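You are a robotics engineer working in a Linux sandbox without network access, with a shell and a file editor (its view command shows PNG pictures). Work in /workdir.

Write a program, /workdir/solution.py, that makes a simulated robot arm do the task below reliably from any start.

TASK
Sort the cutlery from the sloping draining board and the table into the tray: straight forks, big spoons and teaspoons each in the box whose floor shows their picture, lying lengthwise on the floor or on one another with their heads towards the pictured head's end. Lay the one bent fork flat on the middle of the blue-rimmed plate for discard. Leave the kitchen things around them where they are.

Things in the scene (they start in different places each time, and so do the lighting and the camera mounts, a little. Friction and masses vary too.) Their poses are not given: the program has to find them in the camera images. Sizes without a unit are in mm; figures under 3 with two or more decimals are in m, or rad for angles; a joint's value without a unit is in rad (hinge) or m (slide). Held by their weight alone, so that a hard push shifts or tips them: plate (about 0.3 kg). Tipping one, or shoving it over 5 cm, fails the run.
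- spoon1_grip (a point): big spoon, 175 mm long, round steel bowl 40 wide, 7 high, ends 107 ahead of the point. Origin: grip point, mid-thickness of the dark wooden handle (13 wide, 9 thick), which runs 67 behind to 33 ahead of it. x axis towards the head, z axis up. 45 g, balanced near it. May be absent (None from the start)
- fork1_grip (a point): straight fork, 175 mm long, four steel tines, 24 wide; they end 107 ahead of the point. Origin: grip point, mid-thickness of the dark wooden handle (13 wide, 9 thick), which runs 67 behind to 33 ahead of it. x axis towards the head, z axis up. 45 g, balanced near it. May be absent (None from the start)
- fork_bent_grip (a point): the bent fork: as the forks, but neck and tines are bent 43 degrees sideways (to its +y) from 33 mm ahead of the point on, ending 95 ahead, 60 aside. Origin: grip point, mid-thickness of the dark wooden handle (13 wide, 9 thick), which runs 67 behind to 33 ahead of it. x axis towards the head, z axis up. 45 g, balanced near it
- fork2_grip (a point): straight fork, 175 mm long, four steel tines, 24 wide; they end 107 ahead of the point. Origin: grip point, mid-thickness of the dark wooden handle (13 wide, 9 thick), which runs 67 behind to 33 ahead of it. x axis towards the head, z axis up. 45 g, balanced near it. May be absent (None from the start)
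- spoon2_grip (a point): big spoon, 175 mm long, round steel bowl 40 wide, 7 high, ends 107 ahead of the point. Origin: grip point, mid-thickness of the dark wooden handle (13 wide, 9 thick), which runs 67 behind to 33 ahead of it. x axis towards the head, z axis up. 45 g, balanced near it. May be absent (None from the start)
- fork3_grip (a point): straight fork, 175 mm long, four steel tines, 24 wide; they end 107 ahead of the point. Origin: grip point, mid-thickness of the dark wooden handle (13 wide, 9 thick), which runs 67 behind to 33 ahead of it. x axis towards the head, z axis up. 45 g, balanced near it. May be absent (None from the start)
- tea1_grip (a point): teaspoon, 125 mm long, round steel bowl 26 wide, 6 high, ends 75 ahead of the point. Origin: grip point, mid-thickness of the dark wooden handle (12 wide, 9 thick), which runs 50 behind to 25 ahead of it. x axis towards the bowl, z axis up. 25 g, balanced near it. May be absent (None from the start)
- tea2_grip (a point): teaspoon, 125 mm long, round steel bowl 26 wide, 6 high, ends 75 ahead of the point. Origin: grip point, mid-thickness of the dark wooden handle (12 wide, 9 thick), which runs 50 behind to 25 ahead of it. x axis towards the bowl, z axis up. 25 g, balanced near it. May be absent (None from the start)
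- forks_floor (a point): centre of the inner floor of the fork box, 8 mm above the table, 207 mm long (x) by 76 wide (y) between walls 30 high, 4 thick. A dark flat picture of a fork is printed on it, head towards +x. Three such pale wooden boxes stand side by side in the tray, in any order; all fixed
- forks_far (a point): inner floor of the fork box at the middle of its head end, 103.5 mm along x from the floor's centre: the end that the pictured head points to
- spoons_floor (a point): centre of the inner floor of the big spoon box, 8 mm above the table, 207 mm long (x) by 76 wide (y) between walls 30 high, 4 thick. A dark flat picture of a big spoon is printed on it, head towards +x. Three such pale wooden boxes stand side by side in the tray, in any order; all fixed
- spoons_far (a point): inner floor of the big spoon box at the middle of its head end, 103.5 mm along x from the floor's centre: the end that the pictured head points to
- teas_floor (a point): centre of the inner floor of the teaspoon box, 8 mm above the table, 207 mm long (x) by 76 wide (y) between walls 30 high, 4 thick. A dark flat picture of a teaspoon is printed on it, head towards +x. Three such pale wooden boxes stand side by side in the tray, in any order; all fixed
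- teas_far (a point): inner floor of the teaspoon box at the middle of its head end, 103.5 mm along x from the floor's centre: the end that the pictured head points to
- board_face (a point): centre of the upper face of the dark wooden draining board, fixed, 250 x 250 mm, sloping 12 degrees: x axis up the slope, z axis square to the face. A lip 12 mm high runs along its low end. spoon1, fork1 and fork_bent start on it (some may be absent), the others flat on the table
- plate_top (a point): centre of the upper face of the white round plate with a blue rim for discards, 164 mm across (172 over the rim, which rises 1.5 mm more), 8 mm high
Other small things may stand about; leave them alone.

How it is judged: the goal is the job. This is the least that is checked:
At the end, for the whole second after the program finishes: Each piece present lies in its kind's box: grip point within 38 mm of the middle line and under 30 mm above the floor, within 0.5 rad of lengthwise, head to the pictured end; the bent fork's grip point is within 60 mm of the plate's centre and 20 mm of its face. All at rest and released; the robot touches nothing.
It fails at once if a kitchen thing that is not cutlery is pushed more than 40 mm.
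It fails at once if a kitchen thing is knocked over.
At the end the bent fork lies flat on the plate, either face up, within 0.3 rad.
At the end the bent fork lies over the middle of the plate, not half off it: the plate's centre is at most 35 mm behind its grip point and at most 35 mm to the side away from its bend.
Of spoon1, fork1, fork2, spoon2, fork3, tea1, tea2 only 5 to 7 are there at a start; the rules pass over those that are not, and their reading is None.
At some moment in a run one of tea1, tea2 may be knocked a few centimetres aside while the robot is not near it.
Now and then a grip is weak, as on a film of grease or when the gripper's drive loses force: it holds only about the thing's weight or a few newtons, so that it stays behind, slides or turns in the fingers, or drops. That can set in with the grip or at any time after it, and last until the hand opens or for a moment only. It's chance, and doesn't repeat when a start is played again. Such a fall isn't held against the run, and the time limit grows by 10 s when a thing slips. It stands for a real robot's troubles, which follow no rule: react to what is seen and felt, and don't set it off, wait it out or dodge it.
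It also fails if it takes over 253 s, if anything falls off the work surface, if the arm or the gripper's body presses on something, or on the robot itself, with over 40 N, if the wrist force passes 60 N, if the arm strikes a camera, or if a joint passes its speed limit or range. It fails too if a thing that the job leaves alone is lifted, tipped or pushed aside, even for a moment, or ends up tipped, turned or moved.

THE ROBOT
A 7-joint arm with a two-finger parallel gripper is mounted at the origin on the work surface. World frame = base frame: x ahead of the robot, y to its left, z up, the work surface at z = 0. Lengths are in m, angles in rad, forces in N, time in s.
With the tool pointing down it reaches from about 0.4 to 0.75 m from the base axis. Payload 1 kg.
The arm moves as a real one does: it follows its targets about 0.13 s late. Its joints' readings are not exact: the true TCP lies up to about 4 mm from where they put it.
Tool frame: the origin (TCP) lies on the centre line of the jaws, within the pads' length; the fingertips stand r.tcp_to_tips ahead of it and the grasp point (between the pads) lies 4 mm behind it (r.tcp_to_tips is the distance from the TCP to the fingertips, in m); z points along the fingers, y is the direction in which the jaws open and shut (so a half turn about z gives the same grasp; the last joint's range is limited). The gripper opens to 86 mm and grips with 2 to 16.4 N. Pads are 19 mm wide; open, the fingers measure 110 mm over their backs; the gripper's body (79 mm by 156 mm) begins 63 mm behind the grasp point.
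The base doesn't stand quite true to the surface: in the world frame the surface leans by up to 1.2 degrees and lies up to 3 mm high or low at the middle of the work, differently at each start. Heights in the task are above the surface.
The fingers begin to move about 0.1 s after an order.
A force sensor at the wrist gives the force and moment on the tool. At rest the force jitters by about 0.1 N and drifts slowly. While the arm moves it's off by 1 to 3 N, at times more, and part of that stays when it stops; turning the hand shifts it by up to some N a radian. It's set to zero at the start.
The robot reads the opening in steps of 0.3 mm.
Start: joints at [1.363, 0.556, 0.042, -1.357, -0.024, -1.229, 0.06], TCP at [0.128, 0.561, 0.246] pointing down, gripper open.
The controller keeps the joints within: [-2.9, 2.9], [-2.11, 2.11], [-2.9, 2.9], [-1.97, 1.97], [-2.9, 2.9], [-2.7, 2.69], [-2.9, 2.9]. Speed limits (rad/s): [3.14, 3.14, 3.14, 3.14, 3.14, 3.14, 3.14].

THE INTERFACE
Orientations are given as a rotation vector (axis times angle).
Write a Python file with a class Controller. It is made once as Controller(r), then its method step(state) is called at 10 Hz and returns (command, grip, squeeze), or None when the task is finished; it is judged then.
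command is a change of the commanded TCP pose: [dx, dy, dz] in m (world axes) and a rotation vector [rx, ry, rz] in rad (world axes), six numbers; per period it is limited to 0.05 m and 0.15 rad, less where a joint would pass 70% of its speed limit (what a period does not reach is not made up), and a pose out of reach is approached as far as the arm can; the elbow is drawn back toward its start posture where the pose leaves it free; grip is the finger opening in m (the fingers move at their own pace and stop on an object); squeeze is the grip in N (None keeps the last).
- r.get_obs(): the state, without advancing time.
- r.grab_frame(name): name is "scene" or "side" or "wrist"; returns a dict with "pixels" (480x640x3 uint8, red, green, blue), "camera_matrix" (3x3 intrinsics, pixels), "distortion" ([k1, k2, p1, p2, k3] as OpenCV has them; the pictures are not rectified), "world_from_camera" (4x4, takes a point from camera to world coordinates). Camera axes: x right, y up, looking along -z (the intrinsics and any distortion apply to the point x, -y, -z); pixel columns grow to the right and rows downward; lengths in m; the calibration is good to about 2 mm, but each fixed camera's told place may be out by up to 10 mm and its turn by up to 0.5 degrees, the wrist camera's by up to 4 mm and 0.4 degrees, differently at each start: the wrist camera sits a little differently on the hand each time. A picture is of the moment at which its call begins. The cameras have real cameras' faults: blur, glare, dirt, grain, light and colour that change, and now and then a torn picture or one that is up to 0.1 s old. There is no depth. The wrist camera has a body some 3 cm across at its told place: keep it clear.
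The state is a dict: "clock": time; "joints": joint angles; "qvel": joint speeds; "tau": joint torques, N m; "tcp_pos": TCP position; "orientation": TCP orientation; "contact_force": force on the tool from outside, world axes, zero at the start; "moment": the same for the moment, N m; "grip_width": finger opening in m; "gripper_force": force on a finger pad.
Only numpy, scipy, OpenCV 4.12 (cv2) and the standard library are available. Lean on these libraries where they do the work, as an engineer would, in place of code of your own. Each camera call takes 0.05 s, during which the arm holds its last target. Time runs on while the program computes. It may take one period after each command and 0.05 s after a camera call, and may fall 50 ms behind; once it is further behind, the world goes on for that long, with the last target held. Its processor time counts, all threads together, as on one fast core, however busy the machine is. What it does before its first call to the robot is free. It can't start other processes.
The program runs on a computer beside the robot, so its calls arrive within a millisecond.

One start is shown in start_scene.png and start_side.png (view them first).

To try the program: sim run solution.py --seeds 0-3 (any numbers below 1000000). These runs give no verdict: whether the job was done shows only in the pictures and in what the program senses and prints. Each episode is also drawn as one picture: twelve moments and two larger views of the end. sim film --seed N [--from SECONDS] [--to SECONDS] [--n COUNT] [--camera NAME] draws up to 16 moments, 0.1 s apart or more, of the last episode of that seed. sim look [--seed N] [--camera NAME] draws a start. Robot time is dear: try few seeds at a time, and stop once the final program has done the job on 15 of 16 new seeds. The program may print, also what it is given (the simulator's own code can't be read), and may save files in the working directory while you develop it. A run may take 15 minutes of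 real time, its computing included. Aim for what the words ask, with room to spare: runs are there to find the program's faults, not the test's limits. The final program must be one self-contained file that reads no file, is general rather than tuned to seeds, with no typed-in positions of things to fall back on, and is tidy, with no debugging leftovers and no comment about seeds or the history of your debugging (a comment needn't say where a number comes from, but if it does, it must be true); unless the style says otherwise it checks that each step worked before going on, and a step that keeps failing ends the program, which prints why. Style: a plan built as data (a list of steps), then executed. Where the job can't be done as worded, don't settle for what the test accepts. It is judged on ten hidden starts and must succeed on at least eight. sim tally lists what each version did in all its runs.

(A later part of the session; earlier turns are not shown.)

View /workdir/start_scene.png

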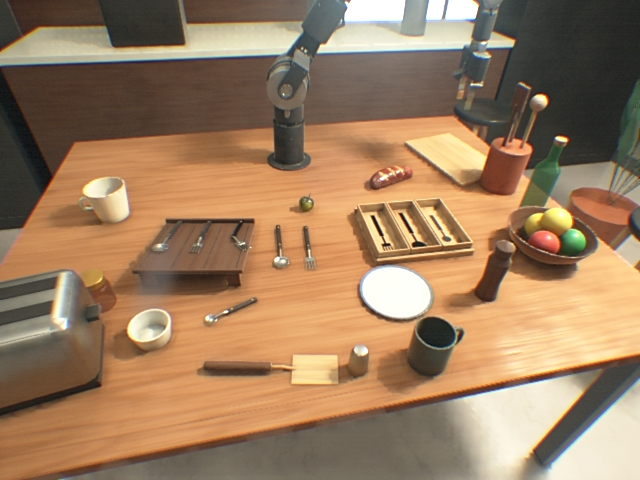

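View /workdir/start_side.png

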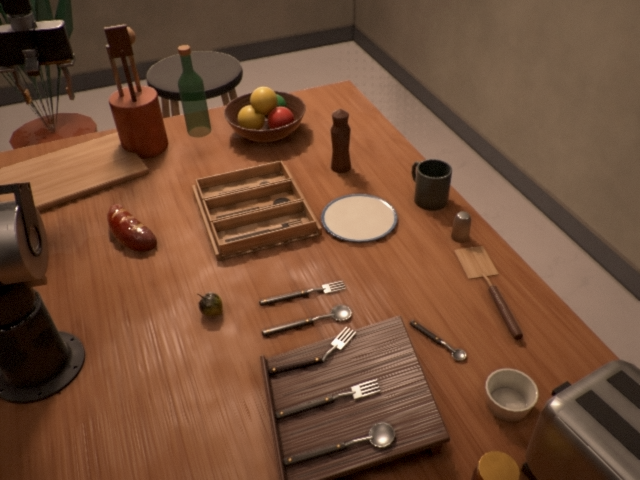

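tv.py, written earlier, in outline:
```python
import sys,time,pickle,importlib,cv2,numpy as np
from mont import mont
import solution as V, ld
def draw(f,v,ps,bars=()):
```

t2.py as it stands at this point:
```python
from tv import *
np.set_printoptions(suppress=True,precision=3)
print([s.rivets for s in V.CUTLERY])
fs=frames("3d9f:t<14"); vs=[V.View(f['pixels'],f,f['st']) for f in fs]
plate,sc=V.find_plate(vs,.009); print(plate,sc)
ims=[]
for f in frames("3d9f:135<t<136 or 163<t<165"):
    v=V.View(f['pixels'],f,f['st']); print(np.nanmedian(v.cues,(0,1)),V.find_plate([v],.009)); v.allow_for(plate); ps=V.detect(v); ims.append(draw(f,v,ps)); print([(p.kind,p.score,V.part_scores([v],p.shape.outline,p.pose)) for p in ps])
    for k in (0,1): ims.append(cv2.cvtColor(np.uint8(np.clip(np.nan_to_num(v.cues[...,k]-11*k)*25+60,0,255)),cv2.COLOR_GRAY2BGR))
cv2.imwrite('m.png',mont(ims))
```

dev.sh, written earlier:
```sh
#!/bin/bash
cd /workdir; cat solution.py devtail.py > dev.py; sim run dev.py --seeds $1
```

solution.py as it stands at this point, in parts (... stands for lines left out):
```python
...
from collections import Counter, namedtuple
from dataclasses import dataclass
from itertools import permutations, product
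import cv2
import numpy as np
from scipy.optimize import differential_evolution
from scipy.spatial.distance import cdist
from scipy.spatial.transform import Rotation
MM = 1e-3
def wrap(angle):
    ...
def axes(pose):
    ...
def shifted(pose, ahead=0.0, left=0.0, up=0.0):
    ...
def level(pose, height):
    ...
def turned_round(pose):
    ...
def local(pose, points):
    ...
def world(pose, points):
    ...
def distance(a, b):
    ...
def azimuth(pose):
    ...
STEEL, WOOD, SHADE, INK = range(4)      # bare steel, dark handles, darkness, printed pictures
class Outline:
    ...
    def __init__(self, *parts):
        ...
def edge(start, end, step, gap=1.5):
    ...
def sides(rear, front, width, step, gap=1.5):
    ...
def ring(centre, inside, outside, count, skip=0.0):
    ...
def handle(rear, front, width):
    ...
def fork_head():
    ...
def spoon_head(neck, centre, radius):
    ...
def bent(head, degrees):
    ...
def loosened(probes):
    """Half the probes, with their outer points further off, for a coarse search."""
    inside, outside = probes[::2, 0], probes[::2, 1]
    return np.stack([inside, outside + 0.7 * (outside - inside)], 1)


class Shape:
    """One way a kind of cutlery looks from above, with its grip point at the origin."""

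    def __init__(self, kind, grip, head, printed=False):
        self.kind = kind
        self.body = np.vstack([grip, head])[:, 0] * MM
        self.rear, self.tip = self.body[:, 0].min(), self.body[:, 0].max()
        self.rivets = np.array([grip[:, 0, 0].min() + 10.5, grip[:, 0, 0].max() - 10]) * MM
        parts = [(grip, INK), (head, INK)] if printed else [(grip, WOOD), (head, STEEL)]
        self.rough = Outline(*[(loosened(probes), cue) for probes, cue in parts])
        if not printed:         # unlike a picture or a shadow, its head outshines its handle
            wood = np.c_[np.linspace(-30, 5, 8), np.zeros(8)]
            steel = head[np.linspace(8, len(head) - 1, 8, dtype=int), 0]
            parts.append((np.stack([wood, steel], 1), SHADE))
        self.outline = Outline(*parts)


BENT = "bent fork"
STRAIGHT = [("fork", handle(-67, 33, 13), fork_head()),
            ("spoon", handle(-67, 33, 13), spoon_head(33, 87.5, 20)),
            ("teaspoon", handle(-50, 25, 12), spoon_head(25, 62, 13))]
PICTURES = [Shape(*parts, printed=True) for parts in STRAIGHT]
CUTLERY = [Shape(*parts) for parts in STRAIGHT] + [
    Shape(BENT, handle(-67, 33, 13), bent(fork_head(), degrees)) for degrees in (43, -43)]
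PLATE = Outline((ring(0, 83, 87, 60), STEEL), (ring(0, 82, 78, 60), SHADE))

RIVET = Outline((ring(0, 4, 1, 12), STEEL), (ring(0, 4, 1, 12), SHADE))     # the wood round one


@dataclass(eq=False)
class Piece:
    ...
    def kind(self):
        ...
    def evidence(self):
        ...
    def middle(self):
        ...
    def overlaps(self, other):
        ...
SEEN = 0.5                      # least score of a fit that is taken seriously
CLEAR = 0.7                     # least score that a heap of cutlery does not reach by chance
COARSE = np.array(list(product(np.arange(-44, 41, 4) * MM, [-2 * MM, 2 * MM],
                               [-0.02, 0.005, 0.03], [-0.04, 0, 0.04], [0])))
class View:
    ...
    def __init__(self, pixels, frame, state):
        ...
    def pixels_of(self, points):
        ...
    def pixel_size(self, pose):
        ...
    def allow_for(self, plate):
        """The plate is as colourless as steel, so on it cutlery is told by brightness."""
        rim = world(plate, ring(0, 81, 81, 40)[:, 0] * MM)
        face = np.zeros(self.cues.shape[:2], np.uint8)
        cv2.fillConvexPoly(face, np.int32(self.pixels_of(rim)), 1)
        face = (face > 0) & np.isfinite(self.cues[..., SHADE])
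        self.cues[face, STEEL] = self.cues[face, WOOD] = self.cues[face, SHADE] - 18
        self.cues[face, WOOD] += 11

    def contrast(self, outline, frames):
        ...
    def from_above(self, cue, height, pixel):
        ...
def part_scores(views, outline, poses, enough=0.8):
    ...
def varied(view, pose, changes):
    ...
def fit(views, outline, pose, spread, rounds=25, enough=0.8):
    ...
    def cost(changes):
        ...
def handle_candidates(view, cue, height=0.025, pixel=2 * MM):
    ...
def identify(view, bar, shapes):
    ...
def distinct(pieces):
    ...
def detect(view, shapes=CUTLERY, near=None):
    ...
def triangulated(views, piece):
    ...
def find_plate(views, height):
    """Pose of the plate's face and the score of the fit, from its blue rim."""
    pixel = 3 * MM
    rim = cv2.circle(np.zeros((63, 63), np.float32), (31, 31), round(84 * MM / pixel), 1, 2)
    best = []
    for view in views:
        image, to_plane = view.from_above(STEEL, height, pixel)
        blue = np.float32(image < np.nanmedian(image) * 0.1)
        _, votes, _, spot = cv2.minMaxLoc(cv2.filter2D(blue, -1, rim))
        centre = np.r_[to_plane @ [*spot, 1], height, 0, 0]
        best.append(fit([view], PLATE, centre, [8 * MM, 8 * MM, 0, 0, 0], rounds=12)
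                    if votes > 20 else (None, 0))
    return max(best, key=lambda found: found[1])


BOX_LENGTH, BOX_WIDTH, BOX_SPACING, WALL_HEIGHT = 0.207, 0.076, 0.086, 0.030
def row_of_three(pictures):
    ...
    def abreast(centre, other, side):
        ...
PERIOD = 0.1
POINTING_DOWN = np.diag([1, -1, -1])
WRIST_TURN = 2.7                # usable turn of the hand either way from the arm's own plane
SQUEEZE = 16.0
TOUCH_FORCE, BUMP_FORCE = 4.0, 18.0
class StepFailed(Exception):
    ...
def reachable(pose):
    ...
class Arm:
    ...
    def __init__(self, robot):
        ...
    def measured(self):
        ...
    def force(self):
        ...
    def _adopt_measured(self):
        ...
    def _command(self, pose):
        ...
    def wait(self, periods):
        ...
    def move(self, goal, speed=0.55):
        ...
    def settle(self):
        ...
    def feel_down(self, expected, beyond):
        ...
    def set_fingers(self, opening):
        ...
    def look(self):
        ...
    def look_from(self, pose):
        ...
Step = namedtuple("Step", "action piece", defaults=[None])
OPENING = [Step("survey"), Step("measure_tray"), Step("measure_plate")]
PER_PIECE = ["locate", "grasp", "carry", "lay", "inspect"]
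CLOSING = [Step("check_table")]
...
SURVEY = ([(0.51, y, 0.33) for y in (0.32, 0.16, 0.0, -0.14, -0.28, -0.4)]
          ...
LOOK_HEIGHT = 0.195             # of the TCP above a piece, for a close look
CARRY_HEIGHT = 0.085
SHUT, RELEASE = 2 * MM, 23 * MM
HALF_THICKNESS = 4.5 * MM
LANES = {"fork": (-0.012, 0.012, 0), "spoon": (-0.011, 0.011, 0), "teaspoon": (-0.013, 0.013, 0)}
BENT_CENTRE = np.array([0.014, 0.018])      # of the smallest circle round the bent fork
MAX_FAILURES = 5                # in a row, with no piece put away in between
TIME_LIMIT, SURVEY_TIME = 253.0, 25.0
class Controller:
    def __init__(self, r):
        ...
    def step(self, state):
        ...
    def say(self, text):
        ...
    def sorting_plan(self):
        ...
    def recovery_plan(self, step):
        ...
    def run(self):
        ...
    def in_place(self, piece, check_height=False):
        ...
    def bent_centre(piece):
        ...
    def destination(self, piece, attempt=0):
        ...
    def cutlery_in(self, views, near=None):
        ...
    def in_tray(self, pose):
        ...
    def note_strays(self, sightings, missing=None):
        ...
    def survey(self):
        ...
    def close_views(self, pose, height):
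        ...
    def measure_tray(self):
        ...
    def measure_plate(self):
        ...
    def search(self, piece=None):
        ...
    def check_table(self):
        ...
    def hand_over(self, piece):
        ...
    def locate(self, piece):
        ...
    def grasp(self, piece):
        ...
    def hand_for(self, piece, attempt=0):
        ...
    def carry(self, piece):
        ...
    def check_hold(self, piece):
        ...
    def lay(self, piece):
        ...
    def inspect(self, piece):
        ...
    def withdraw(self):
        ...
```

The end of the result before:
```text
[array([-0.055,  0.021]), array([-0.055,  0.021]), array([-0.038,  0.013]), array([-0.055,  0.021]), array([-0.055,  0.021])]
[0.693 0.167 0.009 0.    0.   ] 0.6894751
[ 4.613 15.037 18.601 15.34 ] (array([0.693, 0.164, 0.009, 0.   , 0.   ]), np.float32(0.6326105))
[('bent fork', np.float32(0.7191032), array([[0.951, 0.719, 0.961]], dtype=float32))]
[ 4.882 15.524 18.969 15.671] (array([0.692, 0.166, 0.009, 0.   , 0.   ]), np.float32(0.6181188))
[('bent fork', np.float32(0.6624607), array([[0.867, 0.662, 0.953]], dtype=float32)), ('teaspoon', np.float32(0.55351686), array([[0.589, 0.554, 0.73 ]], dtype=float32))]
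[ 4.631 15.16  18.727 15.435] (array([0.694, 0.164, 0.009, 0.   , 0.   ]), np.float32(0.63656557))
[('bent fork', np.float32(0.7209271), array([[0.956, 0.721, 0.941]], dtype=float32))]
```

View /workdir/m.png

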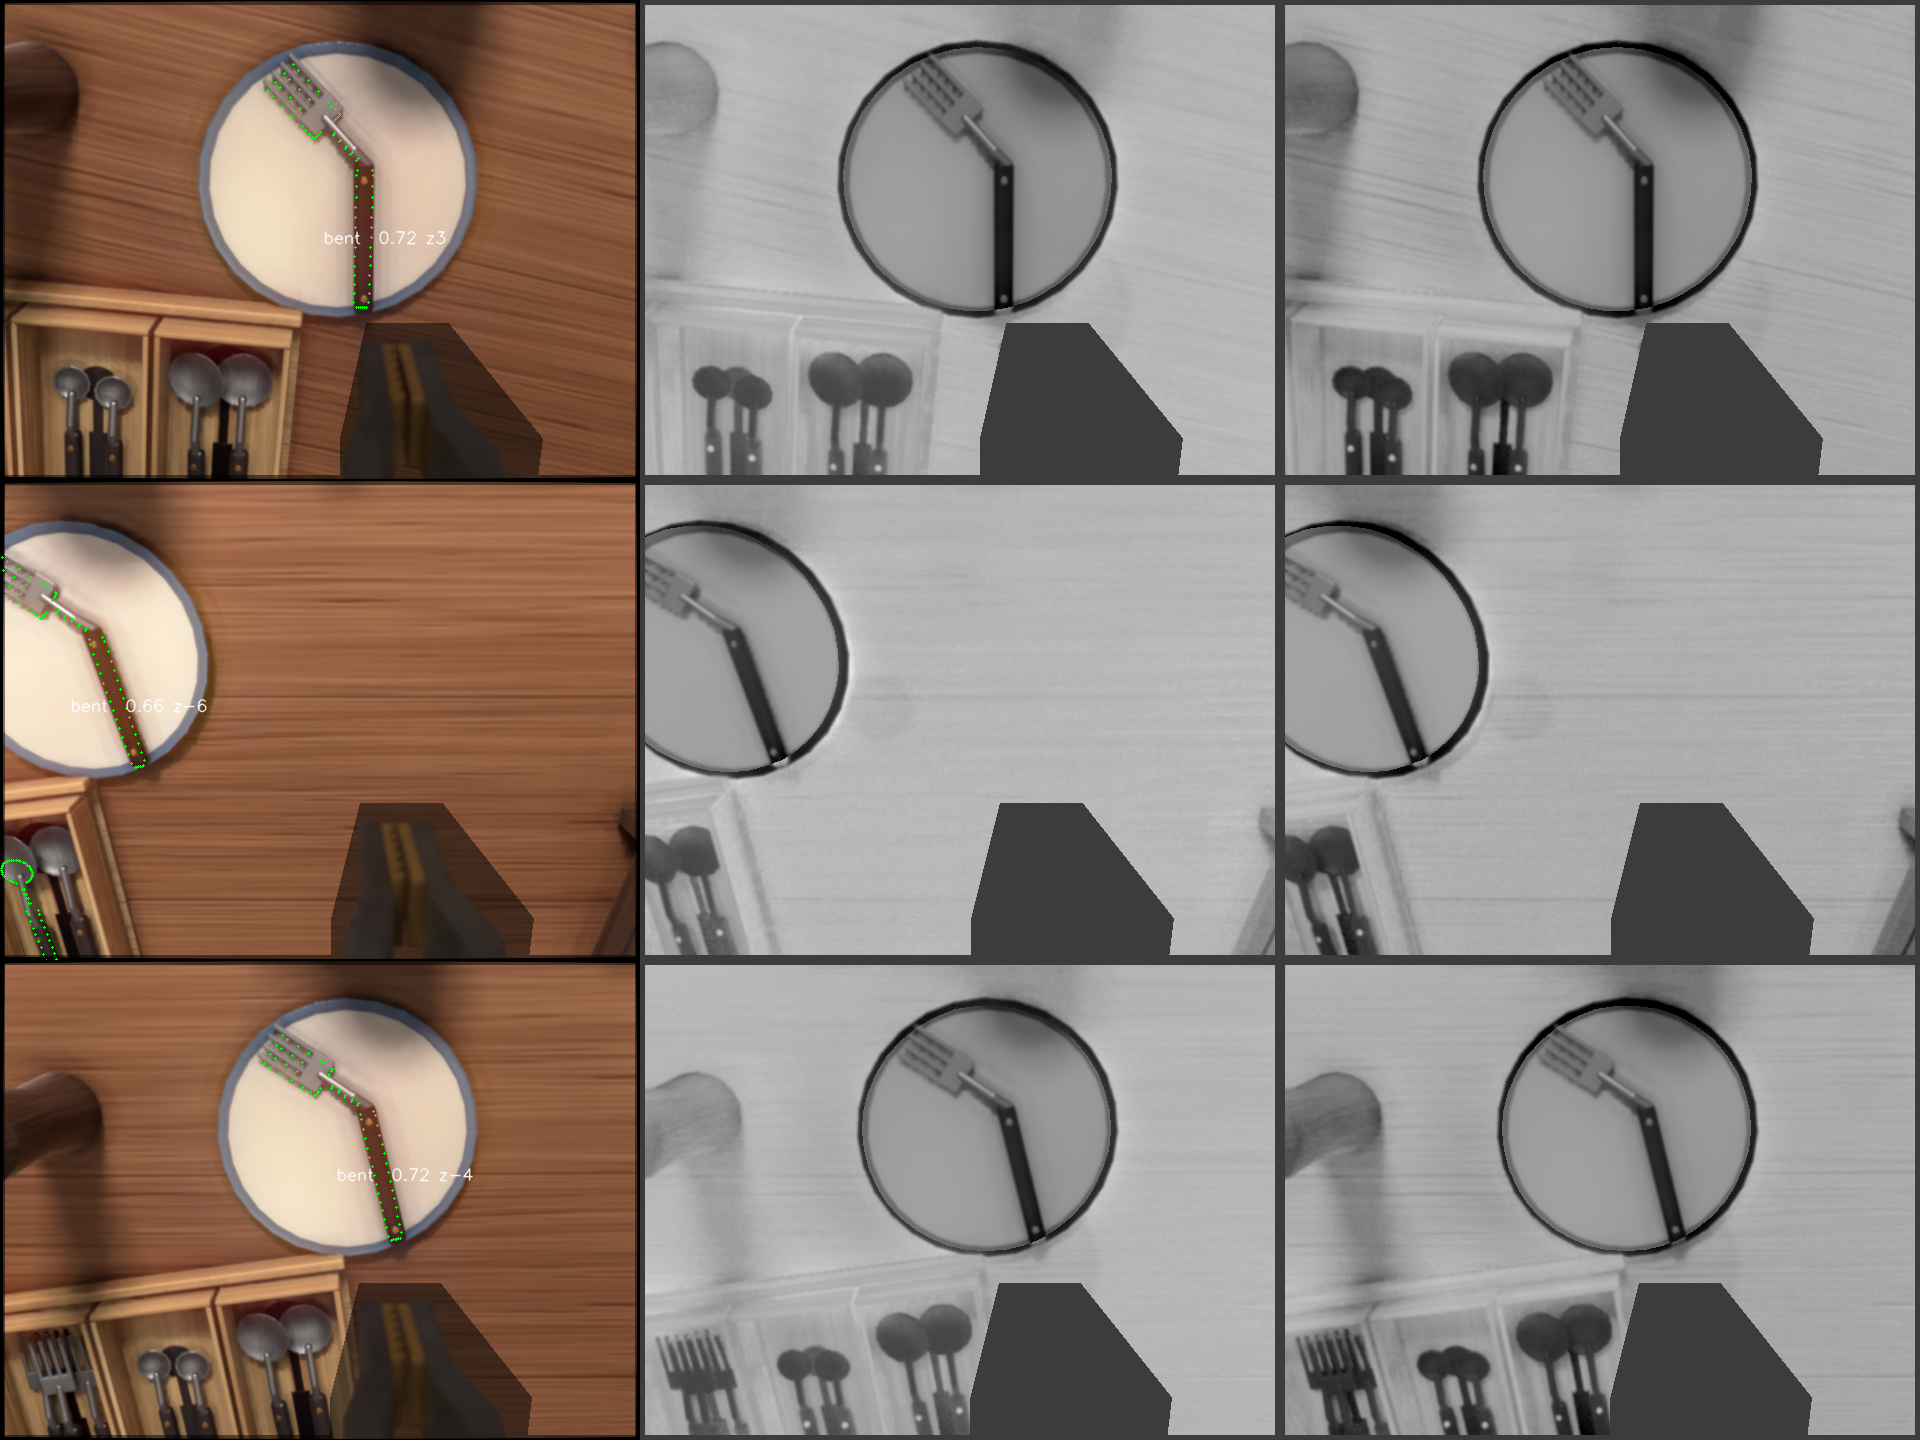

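```bash
cd /workdir; cat > t3.py <<'E'
from tv import *
for a in ("3d9f:13<t<14.2","c1:3","c2:3","c3:3"):
  for f in frames(a):
    v=V.View(f['pixels'],f,f['st']); p,sc=V.find_plate([v],.009)
    out=[]
    for r in range(72,92):
        u=np.float32(v.pixels_of(V.world(p,V.ring(0,r,r,60)[:,0]*1e-3)))[None]
        out.append(np.nanmedian(cv2.remap(v.cues,u,None,1,borderValue=[np.nan]*4)[0],0))
    print(p.round(3),sc); print(np.array(out)[:,[0,2]].T.round(1).astype(float).round(1))
E
python3 t3.py
```

```text
[0.693 0.167 0.009 0.    0.   ] 0.6894751
[[ 1.7  1.7  1.6  1.6  1.6  1.4  0.9  0.2 -0.2 -0.2  0.  -0.   0.5  1.7
   3.1  4.2  4.5  4.8  4.8  4.9]
 [21.5 21.4 21.4 21.3 21.2 20.9 20.1 19.6 19.5 19.4 19.4 19.3 19.  18.3
  18.3 18.1 18.1 18.2 18.3 18.4]]
[0.7   0.156 0.009 0.    0.   ] 0.767251
[[ 1.4  1.4  1.4  1.4  1.4  1.3  0.6 -0.5 -1.4 -1.5 -1.6 -1.6 -1.   0.6
   3.1  4.7  4.9  5.2  5.2  5.3]
 [21.8 21.8 21.8 21.7 21.5 21.  20.  19.6 19.6 19.3 19.2 19.2 19.1 18.2
  17.4 17.6 18.1 18.6 18.9 19. ]]
[0.696 0.125 0.009 0.    0.   ] 0.8062357
[[ 1.5  1.5  1.5  1.5  1.5  1.4  0.8 -0.7 -2.  -2.2 -2.3 -2.3 -2.2 -1.2
   0.9  3.4  4.1  4.7  4.8  4.9]
 [21.2 21.2 21.2 21.2 21.1 21.  20.5 19.6 19.1 19.  18.8 18.8 18.8 18.6
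  17.9 17.8 17.6 17.5 17.8 18. ]]
[0.69  0.118 0.009 0.    0.   ] 0.9302202
[[ 1.6  1.6  1.6  1.6  1.6  1.7  1.5  0.6 -0.8 -1.3 -1.3 -1.2 -1.2 -1.
   0.7  2.8  3.6  3.8  3.9  4.1]
 [21.8 21.8 21.8 21.8 21.8 21.7 21.5 20.7 19.8 19.7 19.8 19.9 19.9 19.6
  18.9 18.4 18.4 18.6 18.8 19. ]]
```

```bash
cd /workdir; python3 - <<'E'
s=open('solution.py').read()
def rep(a,b,n=1):
    global s
    assert s.count(a)>=1,a
    s=s.replace(a,b)
rep('ring(0, 83, 87, 60), STEEL), (ring(0, 82, 78, 60)','ring(0, 82, 88, 60), STEEL), (ring(0, 81, 75, 60)')
rep('round(84 * MM','round(82 * MM')
rep('ring(0, 81, 81, 40)','ring(0, 78, 78, 40)')
rep('''        self.cues[face, STEEL] = self.cues[face, WOOD] = self.cues[face, SHADE] - 18
        self.cues[face, WOOD] += 11
''','''        if face.any():
            shade = self.cues[face, SHADE] - np.median(self.cues[face, SHADE])
            for cue in (STEEL, WOOD):
                self.cues[face, cue] = shade + np.median(self.cues[face, cue]) + 2
''')
rep("if face.any():\n            shade","if face.any():\n            shade")
open('solution.py','w').write(s)
E
python3 t2.py; time ./dev.sh 10-13
```

```text
[array([-0.055,  0.021]), array([-0.055,  0.021]), array([-0.038,  0.013]), array([-0.055,  0.021]), array([-0.055,  0.021])]
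[0.694 0.169 0.009 0.    0.   ] 0.9612773
[ 4.613 15.037 18.601 15.34 ] (array([0.692, 0.168, 0.009, 0.   , 0.   ]), np.float32(0.9318148))
[('bent fork', np.float32(0.70055795), array([[0.854, 0.701, 0.956]], dtype=float32))]
[ 4.882 15.524 18.969 15.671] (array([0.693, 0.163, 0.009, 0.   , 0.   ]), np.float32(0.84277827))
[('bent fork', np.float32(0.68494445), array([[0.804, 0.685, 0.963]], dtype=float32)), ('teaspoon', np.float32(0.55351686), array([[0.589, 0.554, 0.73 ]], dtype=float32))]
[ 4.631 15.16  18.727 15.435] (array([0.693, 0.168, 0.009, 0.   , 0.   ]), np.float32(0.9354587))
[('bent fork', np.float32(0.7445022), array([[0.836, 0.745, 0.935]], dtype=float32))]
seed 10: ran (178.27 s, 9.97 s of it while the program computed)
  peaks (forces smoothed over 0.04 s; joint_speed as a share of its limit): {'wrist_N': 30.19, 'joint_speed': 0.56}
  printed:
    tag 9692
      17.9 s  spoon box at [0.484 0.166 0.01  6.187 0.   ]
      17.9 s  fork box at [0.492 0.252 0.01  6.179 0.   ]
      17.9 s  teaspoon box at [0.502 0.338 0.01  6.18  0.   ]
      17.9 s  plate at [0.692 0.169 0.01  0.    0.   ]
      17.9 s  fork at [ 0.452 -0.025  0.008  6.219  0.065], fit 0.99
      17.9 s  spoon at [ 0.475 -0.097  0.013 -0.002  0.084], fit 0.95
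      17.9 s  spoon at [ 0.385 -0.218  0.03   0.144  0.176], fit 0.94
      17.9 s  fork at [ 0.392 -0.298  0.03   0.124  0.164], fit 0.91
      17.9 s  bent fork at [ 0.401 -0.379  0.031 -0.037  0.195], fit 0.90
      17.9 s  teaspoon at [ 0.675 -0.212  0.009  1.194  0.174], fit 0.97
      17.9 s  teaspoon at [ 0.685 -0.048 -0.003  5.254  0.187], fit 0.91
      23.3 s  fork located at [ 0.452 -0.025  0.003  6.218  0.023], fit 0.99
      26.9 s    touch 0.0027977012117074438
      27.3 s    grip 0.012784 20.193935555735436
      30.3 s    held [ 0.001  -0.     -0.0063] [0.003 0.003] 0.92
      33.2 s    touch -0.0012882139239829907
      35.6 s    sees [('fork', 0.79, True)]
      38.3 s  spoon located at [ 0.475 -0.094  0.006  0.03   0.018], fit 0.77
      42.0 s    touch -0.0004687176616671762
      42.4 s    grip 0.012784 20.738817261133136
      45.5 s    held [ 0.0016 -0.     -0.003 ] [0.002 0.003] 0.98
      48.3 s    touch 0.0008328305445325264
      51.1 s    sees [('fork', 0.84, True)]
      55.9 s  teaspoon located at [ 0.69  -0.048 -0.001  5.205  0.021], fit 0.78
      59.4 s    touch 0.002370883855169869
      59.8 s    grip 0.011696 21.118670130432164
      64.2 s    held [-0.0015  0.     -0.0056] [0.002 0.003] 0.82
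      67.0 s    touch -0.0015121387815479614
      69.4 s    sees [('spoon', 0.51, False), ('teaspoon', 0.43, True)]
      72.5 s  spoon located at [ 0.386 -0.218  0.033  0.136  0.19 ], fit 0.89
      76.5 s    touch -0.0002236064060609462
      77.0 s    grip 0.012784 15.984133780002594
      81.2 s    held [ 0.0034 -0.     -0.0038] [0.002 0.003] 0.97
      83.8 s    touch 0.0031758325063351994
      87.1 s    sees [('fork', 0.82, True), ('spoon', 0.72, True), ('spoon', 0.47, True)]
      93.6 s  teaspoon located at [ 0.712 -0.226 -0.003  1.401  0.018], fit 0.85
      97.2 s    touch 0.0026671864385974303
      97.6 s    grip 0.011968 18.991557860381363
     102.7 s    held [ 0.0022 -0.     -0.0059] [0.002 0.003] 0.95
     105.8 s    touch -0.001570325460932536
     108.1 s    sees [('teaspoon', 0.86, True), ('teaspoon', 0.62, True), ('spoon', 0.49, False)]
     111.5 s  fork located at [ 0.393 -0.298  0.032  0.12   0.173], fit 0.91
     115.6 s    touch -0.0012394039295999966
     116.0 s    grip 0.012784 18.619951854971077
     120.8 s    held [ 0.0014 -0.     -0.0023] [0.003 0.004] 0.97
     123.6 s    touch 0.0018750412350134263
     126.0 s    sees [('fork', 0.97, True), ('spoon', 0.71, True), ('teaspoon', 0.89, True), ('fork', 0.62, True), ('fork', 0.41, False), ('spoon', 0.4, True)]
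     129.4 s  bent fork located at [ 0.401 -0.379  0.029  6.253  0.192], fit 0.92
     133.2 s    touch 0.0016252480334879033
     133.6 s    grip 0.012784 18.886616002364462
     133.9 s  carry bent fork failed: the hand bumped into something
     137.5 s  bent fork at [ 0.399 -0.366  0.027  6.228  0.185], fit 0.92
     140.0 s  bent fork located at [ 0.4   -0.366  0.029  6.229  0.194], fit 0.79
     143.7 s    touch 0.0017426149899240915
     144.1 s    grip 0.012784 21.877015014456447
     144.5 s  carry bent fork failed: the hand bumped into something
     148.1 s  bent fork at [ 0.398 -0.361  0.025  6.208  0.175], fit 0.91
     150.9 s  bent fork located at [ 0.399 -0.36   0.029  6.212  0.191], fit 0.93
     154.6 s    touch 0.0027123881696016444
     155.0 s    grip 0.012784 20.470870946446666
     155.4 s  carry bent fork failed: the hand bumped into something
     159.0 s  bent fork at [ 0.396 -0.35   0.025  6.168  0.165], fit 0.91
     161.7 s  bent fork located at [ 0.398 -0.35   0.029  6.167  0.185], fit 0.92
     165.3 s    touch 0.002945066573906766
     165.7 s    grip 0.012784 19.789953827603313
     166.0 s  carry bent fork failed: the hand bumped into something
     169.7 s  bent fork at [ 0.395 -0.334  0.026  6.144  0.175], fit 0.89
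     172.5 s  bent fork located at [ 0.397 -0.334  0.03   6.145  0.196], fit 0.88
     176.3 s    touch 0.002229803714422942
     176.7 s    grip 0.013056 18.85758480973891
     177.0 s  carry bent fork failed: the hand bumped into something
     177.0 s  giving up after 5 failures in a row
seed 11: ran (184.64 s, 10.19 s of it while the program computed)
  peaks (forces smoothed over 0.04 s; joint_speed as a share of its limit): {'wrist_N': 16.22, 'joint_speed': 0.5}
  printed:
    tag 14df
      17.7 s  fork box at [ 0.443  0.174 -0.     6.146  0.   ]
      17.7 s  teaspoon box at [ 0.457  0.26  -0.     6.144  0.   ]
      17.7 s  spoon box at [ 0.469  0.346 -0.     6.138  0.   ]
      17.7 s  plate at [ 0.691  0.133 -0.     0.     0.   ]
      17.7 s  fork at [0.445 0.037 0.003 6.21  0.08 ], fit 1.00
      17.7 s  fork at [ 0.454 -0.111  0.002  0.01   0.051], fit 0.99
      17.7 s  spoon at [ 0.467 -0.029  0.011  6.216  0.109], fit 0.98
      17.7 s  fork at [ 0.464 -0.225  0.028 -0.021  0.168], fit 0.95
      17.7 s  bent fork at [ 0.457 -0.308  0.03   6.067  0.189], fit 0.92
      17.7 s  spoon at [ 0.446 -0.392  0.03   6.03   0.15 ], fit 0.92
      17.7 s  spoon at [ 0.468 -0.024  0.008  6.253  0.059], fit 0.91
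      17.7 s  teaspoon at [ 0.673 -0.052 -0.007  0.884  0.124], fit 0.99
      17.7 s  teaspoon at [ 0.666 -0.251 -0.003  4.974  0.094], fit 0.97
      23.1 s  fork located at [ 0.444  0.04  -0.002  6.25   0.045], fit 0.99
      26.8 s    touch 0.001668515970298534
      27.2 s    grip 0.012784 16.102676167474783
      30.0 s    held [ 0.0018  0.     -0.0051] [0.003 0.001] 0.99
      32.8 s    touch 0.00023256975053987695
      36.1 s    sees [('spoon', 0.49, False)]
      39.3 s  spoon located at [ 0.466 -0.025  0.002  6.242  0.038], fit 0.95
      43.0 s    touch -0.0018684569823047344
      43.4 s    grip 0.012784 17.289935076899067
      46.9 s    held [ 0.0012  0.     -0.0015] [0.002 0.001] 0.98
      49.8 s    touch 0.0021523830576968706
      52.1 s    sees []
      54.8 s  no spoon there on a closer look
      56.6 s  fork located at [ 0.453 -0.11  -0.001  0.     0.036], fit 1.00
      60.3 s    touch 0.0009691768714216447
      60.7 s    grip 0.012784 17.723741032428592
      64.0 s    held [ 0.0009 -0.     -0.0043] [0.003 0.   ] 0.98
      66.6 s    touch 0.002682102716448807
      69.9 s    sees [('fork', 0.95, True), ('fork', 0.47, True)]
      72.9 s  teaspoon located at [ 0.678 -0.055 -0.     0.935  0.014], fit 0.92
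      76.6 s    touch 0.0007044869994792685
      77.0 s    grip 0.011968 16.134088202670682
      80.6 s    held [ 0.0019  0.     -0.0042] [0.002 0.   ] 0.98
      83.5 s    touch 0.00030887309860760936
      86.4 s    sees [('fork', 0.91, True), ('spoon', 0.49, False), ('spoon', 0.48, False), ('spoon', 0.43, True)]
      89.6 s  fork located at [ 0.467 -0.225  0.036 -0.013  0.218], fit 0.92
      93.5 s    touch -0.0003328400233265989
      93.9 s    grip 0.012784 15.921818912029266
      97.3 s    held [ 0.004 -0.    -0.003] [0.    0.001] 0.99
      99.5 s    touch 0.01131524882731352
     102.8 s    sees [('spoon', 0.44, False), ('spoon', 0.42, False)]
     110.6 s  teaspoon located at [ 0.721 -0.231 -0.001  4.726  0.023], fit 0.96
     114.2 s    touch 0.002021553353984179
     114.6 s    grip 0.011696 19.28197202825686
     119.7 s    held [ 0.     -0.     -0.0055] [ 0.    -0.001] 0.80
     122.7 s    touch -0.0015008081929632927
     125.1 s    sees [('teaspoon', 0.74, True), ('spoon', 0.47, True), ('bent fork', 0.44, False), ('teaspoon', 0.55, True)]
     128.4 s  bent fork located at [ 0.46  -0.306  0.038  6.073  0.229], fit 0.95
     132.3 s    touch -0.0014593242638862949
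     132.7 s    grip 0.012784 21.244146690569323
     133.1 s  carry bent fork failed: it slipped out of the fingers
     136.7 s  bent fork at [ 0.454 -0.305  0.03   6.066  0.188], fit 0.88
     139.4 s  bent fork located at [ 0.456 -0.304  0.036  6.065  0.211], fit 0.96
     143.4 s    touch 0.00010711022574597891
     143.8 s    grip 0.012784 20.895810990073187
     147.3 s    held [ 0.0013 -0.     -0.0035] [0.002 0.   ] 1.00
     150.0 s    touch 0.0025750287582884646
     152.4 s    sees [('bent fork', 0.61, True)]
     155.6 s  spoon located at [ 0.449 -0.387  0.04   6.061  0.218], fit 0.91
     159.6 s    touch -0.0030571103399621535
     160.0 s    grip 0.012784 20.557855386050505
     164.6 s    held [ 0.0012 -0.     -0.0003] [0.002 0.001] 0.99
     167.1 s    touch 0.005994306553435998
     169.4 s    sees [('spoon', 0.81, True), ('spoon', 0.68, True), ('teaspoon', 0.74, True), ('teaspoon', 0.54, True)]
     181.1 s  finished; put away: {'fork': 3, 'spoon': 2, 'teaspoon': 2, 'bent fork': 1}
seed 12: ran (219.77 s, 11.43 s of it while the program computed)
  peaks (forces smoothed over 0.04 s; joint_speed as a share of its limit): {'wrist_N': 25.8, 'joint_speed': 0.57}
  printed:
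    tag e054
      17.9 s  spoon box at [0.458 0.198 0.007 6.192 0.   ]
      17.9 s  teaspoon box at [0.467 0.284 0.007 6.186 0.   ]
      17.9 s  fork box at [0.474 0.37  0.007 6.179 0.   ]
      17.9 s  plate at [0.7   0.163 0.007 0.    0.   ]
      17.9 s  fork at [ 0.454 -0.1    0.009  6.227  0.069], fit 0.99
      17.9 s  fork at [ 0.456 -0.025  0.012 -0.002  0.087], fit 0.99
      17.9 s  spoon at [0.477 0.049 0.012 0.063 0.066], fit 0.99
      17.9 s  fork at [ 0.434 -0.397  0.052  0.095  0.27 ], fit 0.91
      17.9 s  spoon at [ 0.423 -0.237  0.03  -0.001  0.18 ], fit 0.88
      17.9 s  bent fork at [ 0.419 -0.308  0.028  6.156  0.022], fit 0.85
      17.9 s  teaspoon at [ 0.679 -0.045  0.     1.004  0.075], fit 0.98
      17.9 s  teaspoon at [ 0.684 -0.212  0.011  5.02   0.175], fit 0.97
      23.3 s  spoon located at [0.477 0.049 0.006 0.067 0.025], fit 0.97
      27.3 s    touch -0.003876731626420609
      27.7 s    grip 0.012784 17.062780851883872
      30.5 s    held [0.0028 0.     0.0005] [0.004 0.003] 1.00
      33.0 s    touch 0.006600057489386071
      35.8 s    sees []
      38.2 s  fork located at [ 0.455 -0.024  0.005  0.023  0.044], fit 0.98
      42.0 s    touch -0.0015739157220773592
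      42.4 s    grip 0.012784 17.3023572713646
      46.8 s    held [ 0.0015  0.     -0.0018] [0.003 0.001] 1.00
      49.9 s    touch -0.0031746936614106664
      52.2 s    sees [('fork', 0.55, True)]
      55.0 s  fork located at [ 0.454 -0.1    0.006 -0.045  0.042], fit 0.99
      58.9 s    touch -0.001744194697816758
      59.3 s    grip 0.012784 17.407703644475987
      63.2 s    held [ 0.0024  0.     -0.0016] [0.003 0.001] 1.00
      66.4 s    touch -0.003245774509505738
      68.7 s    sees [('fork', 0.67, True)]
      75.4 s  teaspoon located at [ 0.751 -0.045  0.009  1.275  0.023], fit 0.94
      79.3 s    touch -0.002984081526482788
      79.7 s    grip 0.011696 16.739974828124105
      84.2 s    held [ 0.0009 -0.     -0.0005] [0.003 0.   ] 0.93
      87.1 s    touch -0.0006753168806018263
      89.5 s    sees [('fork', 0.61, True), ('bent fork', 0.43, False)]
      92.8 s  spoon located at [ 0.426 -0.235  0.038  0.021  0.236], fit 0.87
      97.0 s    touch -0.0053799331198260735
      97.4 s    grip 0.012784 15.993597507476807
     101.8 s    held [ 0.0022 -0.      0.0015] [0.001 0.002] 1.00
     104.4 s    touch 0.005284218312224894
     107.7 s    sees [('spoon', 0.62, True), ('teaspoon', 0.7, True), ('bent fork', 0.5, False), ('spoon', 0.48, True)]
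     112.7 s  teaspoon located at [ 0.685 -0.215  0.008  4.981  0.029], fit 0.96
     116.5 s    touch -0.001792178185997162
     116.9 s    grip 0.011696 20.70952637319806
     121.9 s    held [ 0.0003 -0.     -0.0016] [0.001 0.   ] 0.83
     124.6 s    touch -0.0002238553144115803
     127.0 s    sees [('spoon', 0.65, True), ('fork', 0.63, True), ('spoon', 0.48, True), ('teaspoon', 0.52, True)]
     130.3 s  bent fork located at [ 0.427 -0.311  0.036  6.134  0.229], fit 0.86
     134.4 s    touch -0.0026871614759880467
     134.8 s    grip 0.012784 18.717137878838344
     135.1 s  carry bent fork failed: the hand bumped into something
     138.7 s  bent fork at [ 0.428 -0.307  0.041  6.107  0.248], fit 0.92
     141.3 s  bent fork located at [ 0.427 -0.308  0.036  6.102  0.215], fit 0.92
     145.3 s    touch -0.0026287384281511784
     145.7 s    grip 0.012784 18.703316926698875
     146.0 s  carry bent fork failed: the hand bumped into something
     149.7 s  bent fork at [ 0.427 -0.298  0.039  6.078  0.236], fit 0.91
     152.3 s  bent fork located at [ 0.426 -0.298  0.036  6.082  0.225], fit 0.88
     156.3 s    touch -0.0025641709262862553
     156.7 s    grip 0.012784 17.168150789391348
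     157.0 s  carry bent fork failed: the hand bumped into something
     160.6 s  bent fork at [ 0.424 -0.295  0.03   6.054  0.18 ], fit 0.89
     163.2 s  bent fork located at [ 0.426 -0.296  0.036  6.055  0.218], fit 0.89
     167.3 s    touch -0.0025055779157015325
     167.7 s    grip 0.012784 17.07830054270744
     168.0 s  carry bent fork failed: the hand bumped into something
     171.6 s  bent fork at [ 0.423 -0.291  0.037  5.986  0.1  ], fit 0.85
     174.3 s  bent fork located at [ 0.426 -0.293  0.036  6.021  0.225], fit 0.91
     178.3 s    touch -0.002331987591112706
     178.7 s    grip 0.012784 16.456438572197385
     182.4 s    held [ 0.0037 -0.     -0.0007] [0.    0.002] 1.00
     185.1 s    touch 0.0026360896476464116
     187.5 s    sees [('bent fork', 0.54, True)]
     190.8 s  fork located at [ 0.43  -0.397  0.037  0.1    0.225], fit 0.89
     195.0 s    touch -0.0032538962571102355
     195.4 s    grip 0.012784 16.162434052276247
     200.1 s    held [ 0.0018 -0.     -0.0001] [0.003 0.002] 1.00
     202.5 s    touch 0.00751552611580771
     204.8 s    sees [('fork', 0.53, True), ('spoon', 0.52, False), ('teaspoon', 0.51, True)]
     216.5 s  finished; put away: {'spoon': 2, 'fork': 3, 'teaspoon': 2, 'bent fork': 1}
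seed 13: ran (139.88 s, 8.43 s of it while the program computed)
  peaks (forces smoothed over 0.04 s; joint_speed as a share of its limit): {'wrist_N': 16.15, 'joint_speed': 0.33}
  printed:
    tag ce87
      17.8 s  teaspoon box at [0.487 0.189 0.012 6.215 0.   ]
      17.8 s  spoon box at [0.492 0.276 0.012 6.211 0.   ]
      17.8 s  fork box at [0.497 0.362 0.012 6.206 0.   ]
      17.8 s  plate at [0.702 0.137 0.012 0.    0.   ]
      17.8 s  fork at [ 0.47  -0.037  0.009  0.109  0.084], fit 0.99
      17.8 s  fork at [ 0.49  -0.103  0.005  0.032  0.081], fit 0.99
      17.8 s  spoon at [0.483 0.041 0.012 0.044 0.08 ], fit 0.99
      17.8 s  bent fork at [ 0.474 -0.394  0.049  0.024  0.239], fit 0.98
      17.8 s  fork at [ 0.458 -0.309  0.029  0.093  0.144], fit 0.97
      17.8 s  teaspoon at [ 0.682 -0.069 -0.004  4.985  0.191], fit 0.99
      23.2 s  spoon located at [0.483 0.044 0.01  0.08  0.039], fit 0.97
      27.3 s    touch -0.005334280445119216
      27.7 s    grip 0.012784 22.31148900377775
      30.7 s    held [ 0.0016 -0.      0.0018] [0.002 0.   ] 1.00
      33.5 s    touch 0.0022030751483002628
      35.8 s    sees [('fork', 0.82, True), ('spoon', 0.69, True)]
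      38.5 s  fork located at [ 0.469 -0.035  0.007  0.141  0.033], fit 0.99
      42.3 s    touch -0.0021978824616960303
      42.7 s    grip 0.012784 21.576789748315406
      46.3 s    held [ 0.0018 -0.     -0.0013] [ 0.002 -0.001] 0.99
      49.4 s    touch -0.0006985904692358574
      51.7 s    sees [('fork', 0.98, True), ('fork', 0.88, True), ('spoon', 0.73, True), ('spoon', 0.49, True)]
      54.6 s  fork located at [ 0.49  -0.103  0.006  0.079  0.032], fit 0.99
      58.5 s    touch -0.0020145743291691085
      58.9 s    grip 0.012784 20.674213367346965
      62.5 s    held [ 0.0021 -0.     -0.0015] [ 0.003 -0.001] 0.99
      65.4 s    touch -0.0008791583908169739
      67.7 s    sees [('fork', 0.96, True), ('fork', 0.77, True), ('spoon', 0.73, True), ('spoon', 0.52, True)]
      75.1 s  teaspoon located at [ 0.697 -0.104  0.001  4.899  0.021], fit 0.98
      78.8 s    touch -0.000605609992684123
      79.2 s    grip 0.011696 19.693836646847558
      83.7 s    held [-0.0019  0.     -0.0026] [ 0.    -0.001] 0.73
      86.6 s    touch -0.002919582432833273
      88.9 s    sees [('spoon', 0.73, True), ('teaspoon', 0.87, True), ('bent fork', 0.5, False), ('teaspoon', 0.43, True)]
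      91.9 s  fork located at [ 0.461 -0.31   0.042  0.091  0.212], fit 0.98
      96.1 s    touch -0.003954971972575063
      96.5 s    grip 0.012784 23.500568215852127
     100.9 s    held [ 0.002  -0.      0.0005] [0.002 0.   ] 0.99
     103.2 s    touch 0.009894430365044685
     105.5 s    sees [('fork', 0.93, True), ('spoon', 0.74, True), ('spoon', 0.46, False), ('spoon', 0.44, True)]
     109.1 s  bent fork located at [ 0.472 -0.395  0.042  0.014  0.21 ], fit 0.98
     113.1 s    touch -0.0035446011822442463
     113.5 s    grip 0.012784 21.414553761278512
     117.3 s    held [ 0.0014 -0.      0.0003] [0. 0.] 1.00
     120.4 s    touch -0.003801005035469375
     122.8 s    sees [('teaspoon', 0.61, False)]
     122.8 s  teaspoon at [ 0.683  0.114 -0.017  3.306 -0.226], fit 0.61
     125.1 s  no teaspoon there on a closer look
     136.6 s  finished; put away: {'spoon': 1, 'fork': 3, 'teaspoon': 1, 'bent fork': 1}
seed 10 drawn, picture: /workdir/pics/film_12_10.png
seed 11 drawn, picture: /workdir/pics/film_12_11.png
seed 12 drawn, picture: /workdir/pics/film_12_12.png
seed 13 drawn, picture: /workdir/pics/film_12_13.png
4 run

real	4m34.952s
user	0m0.021s
sys	0m0.016s
```

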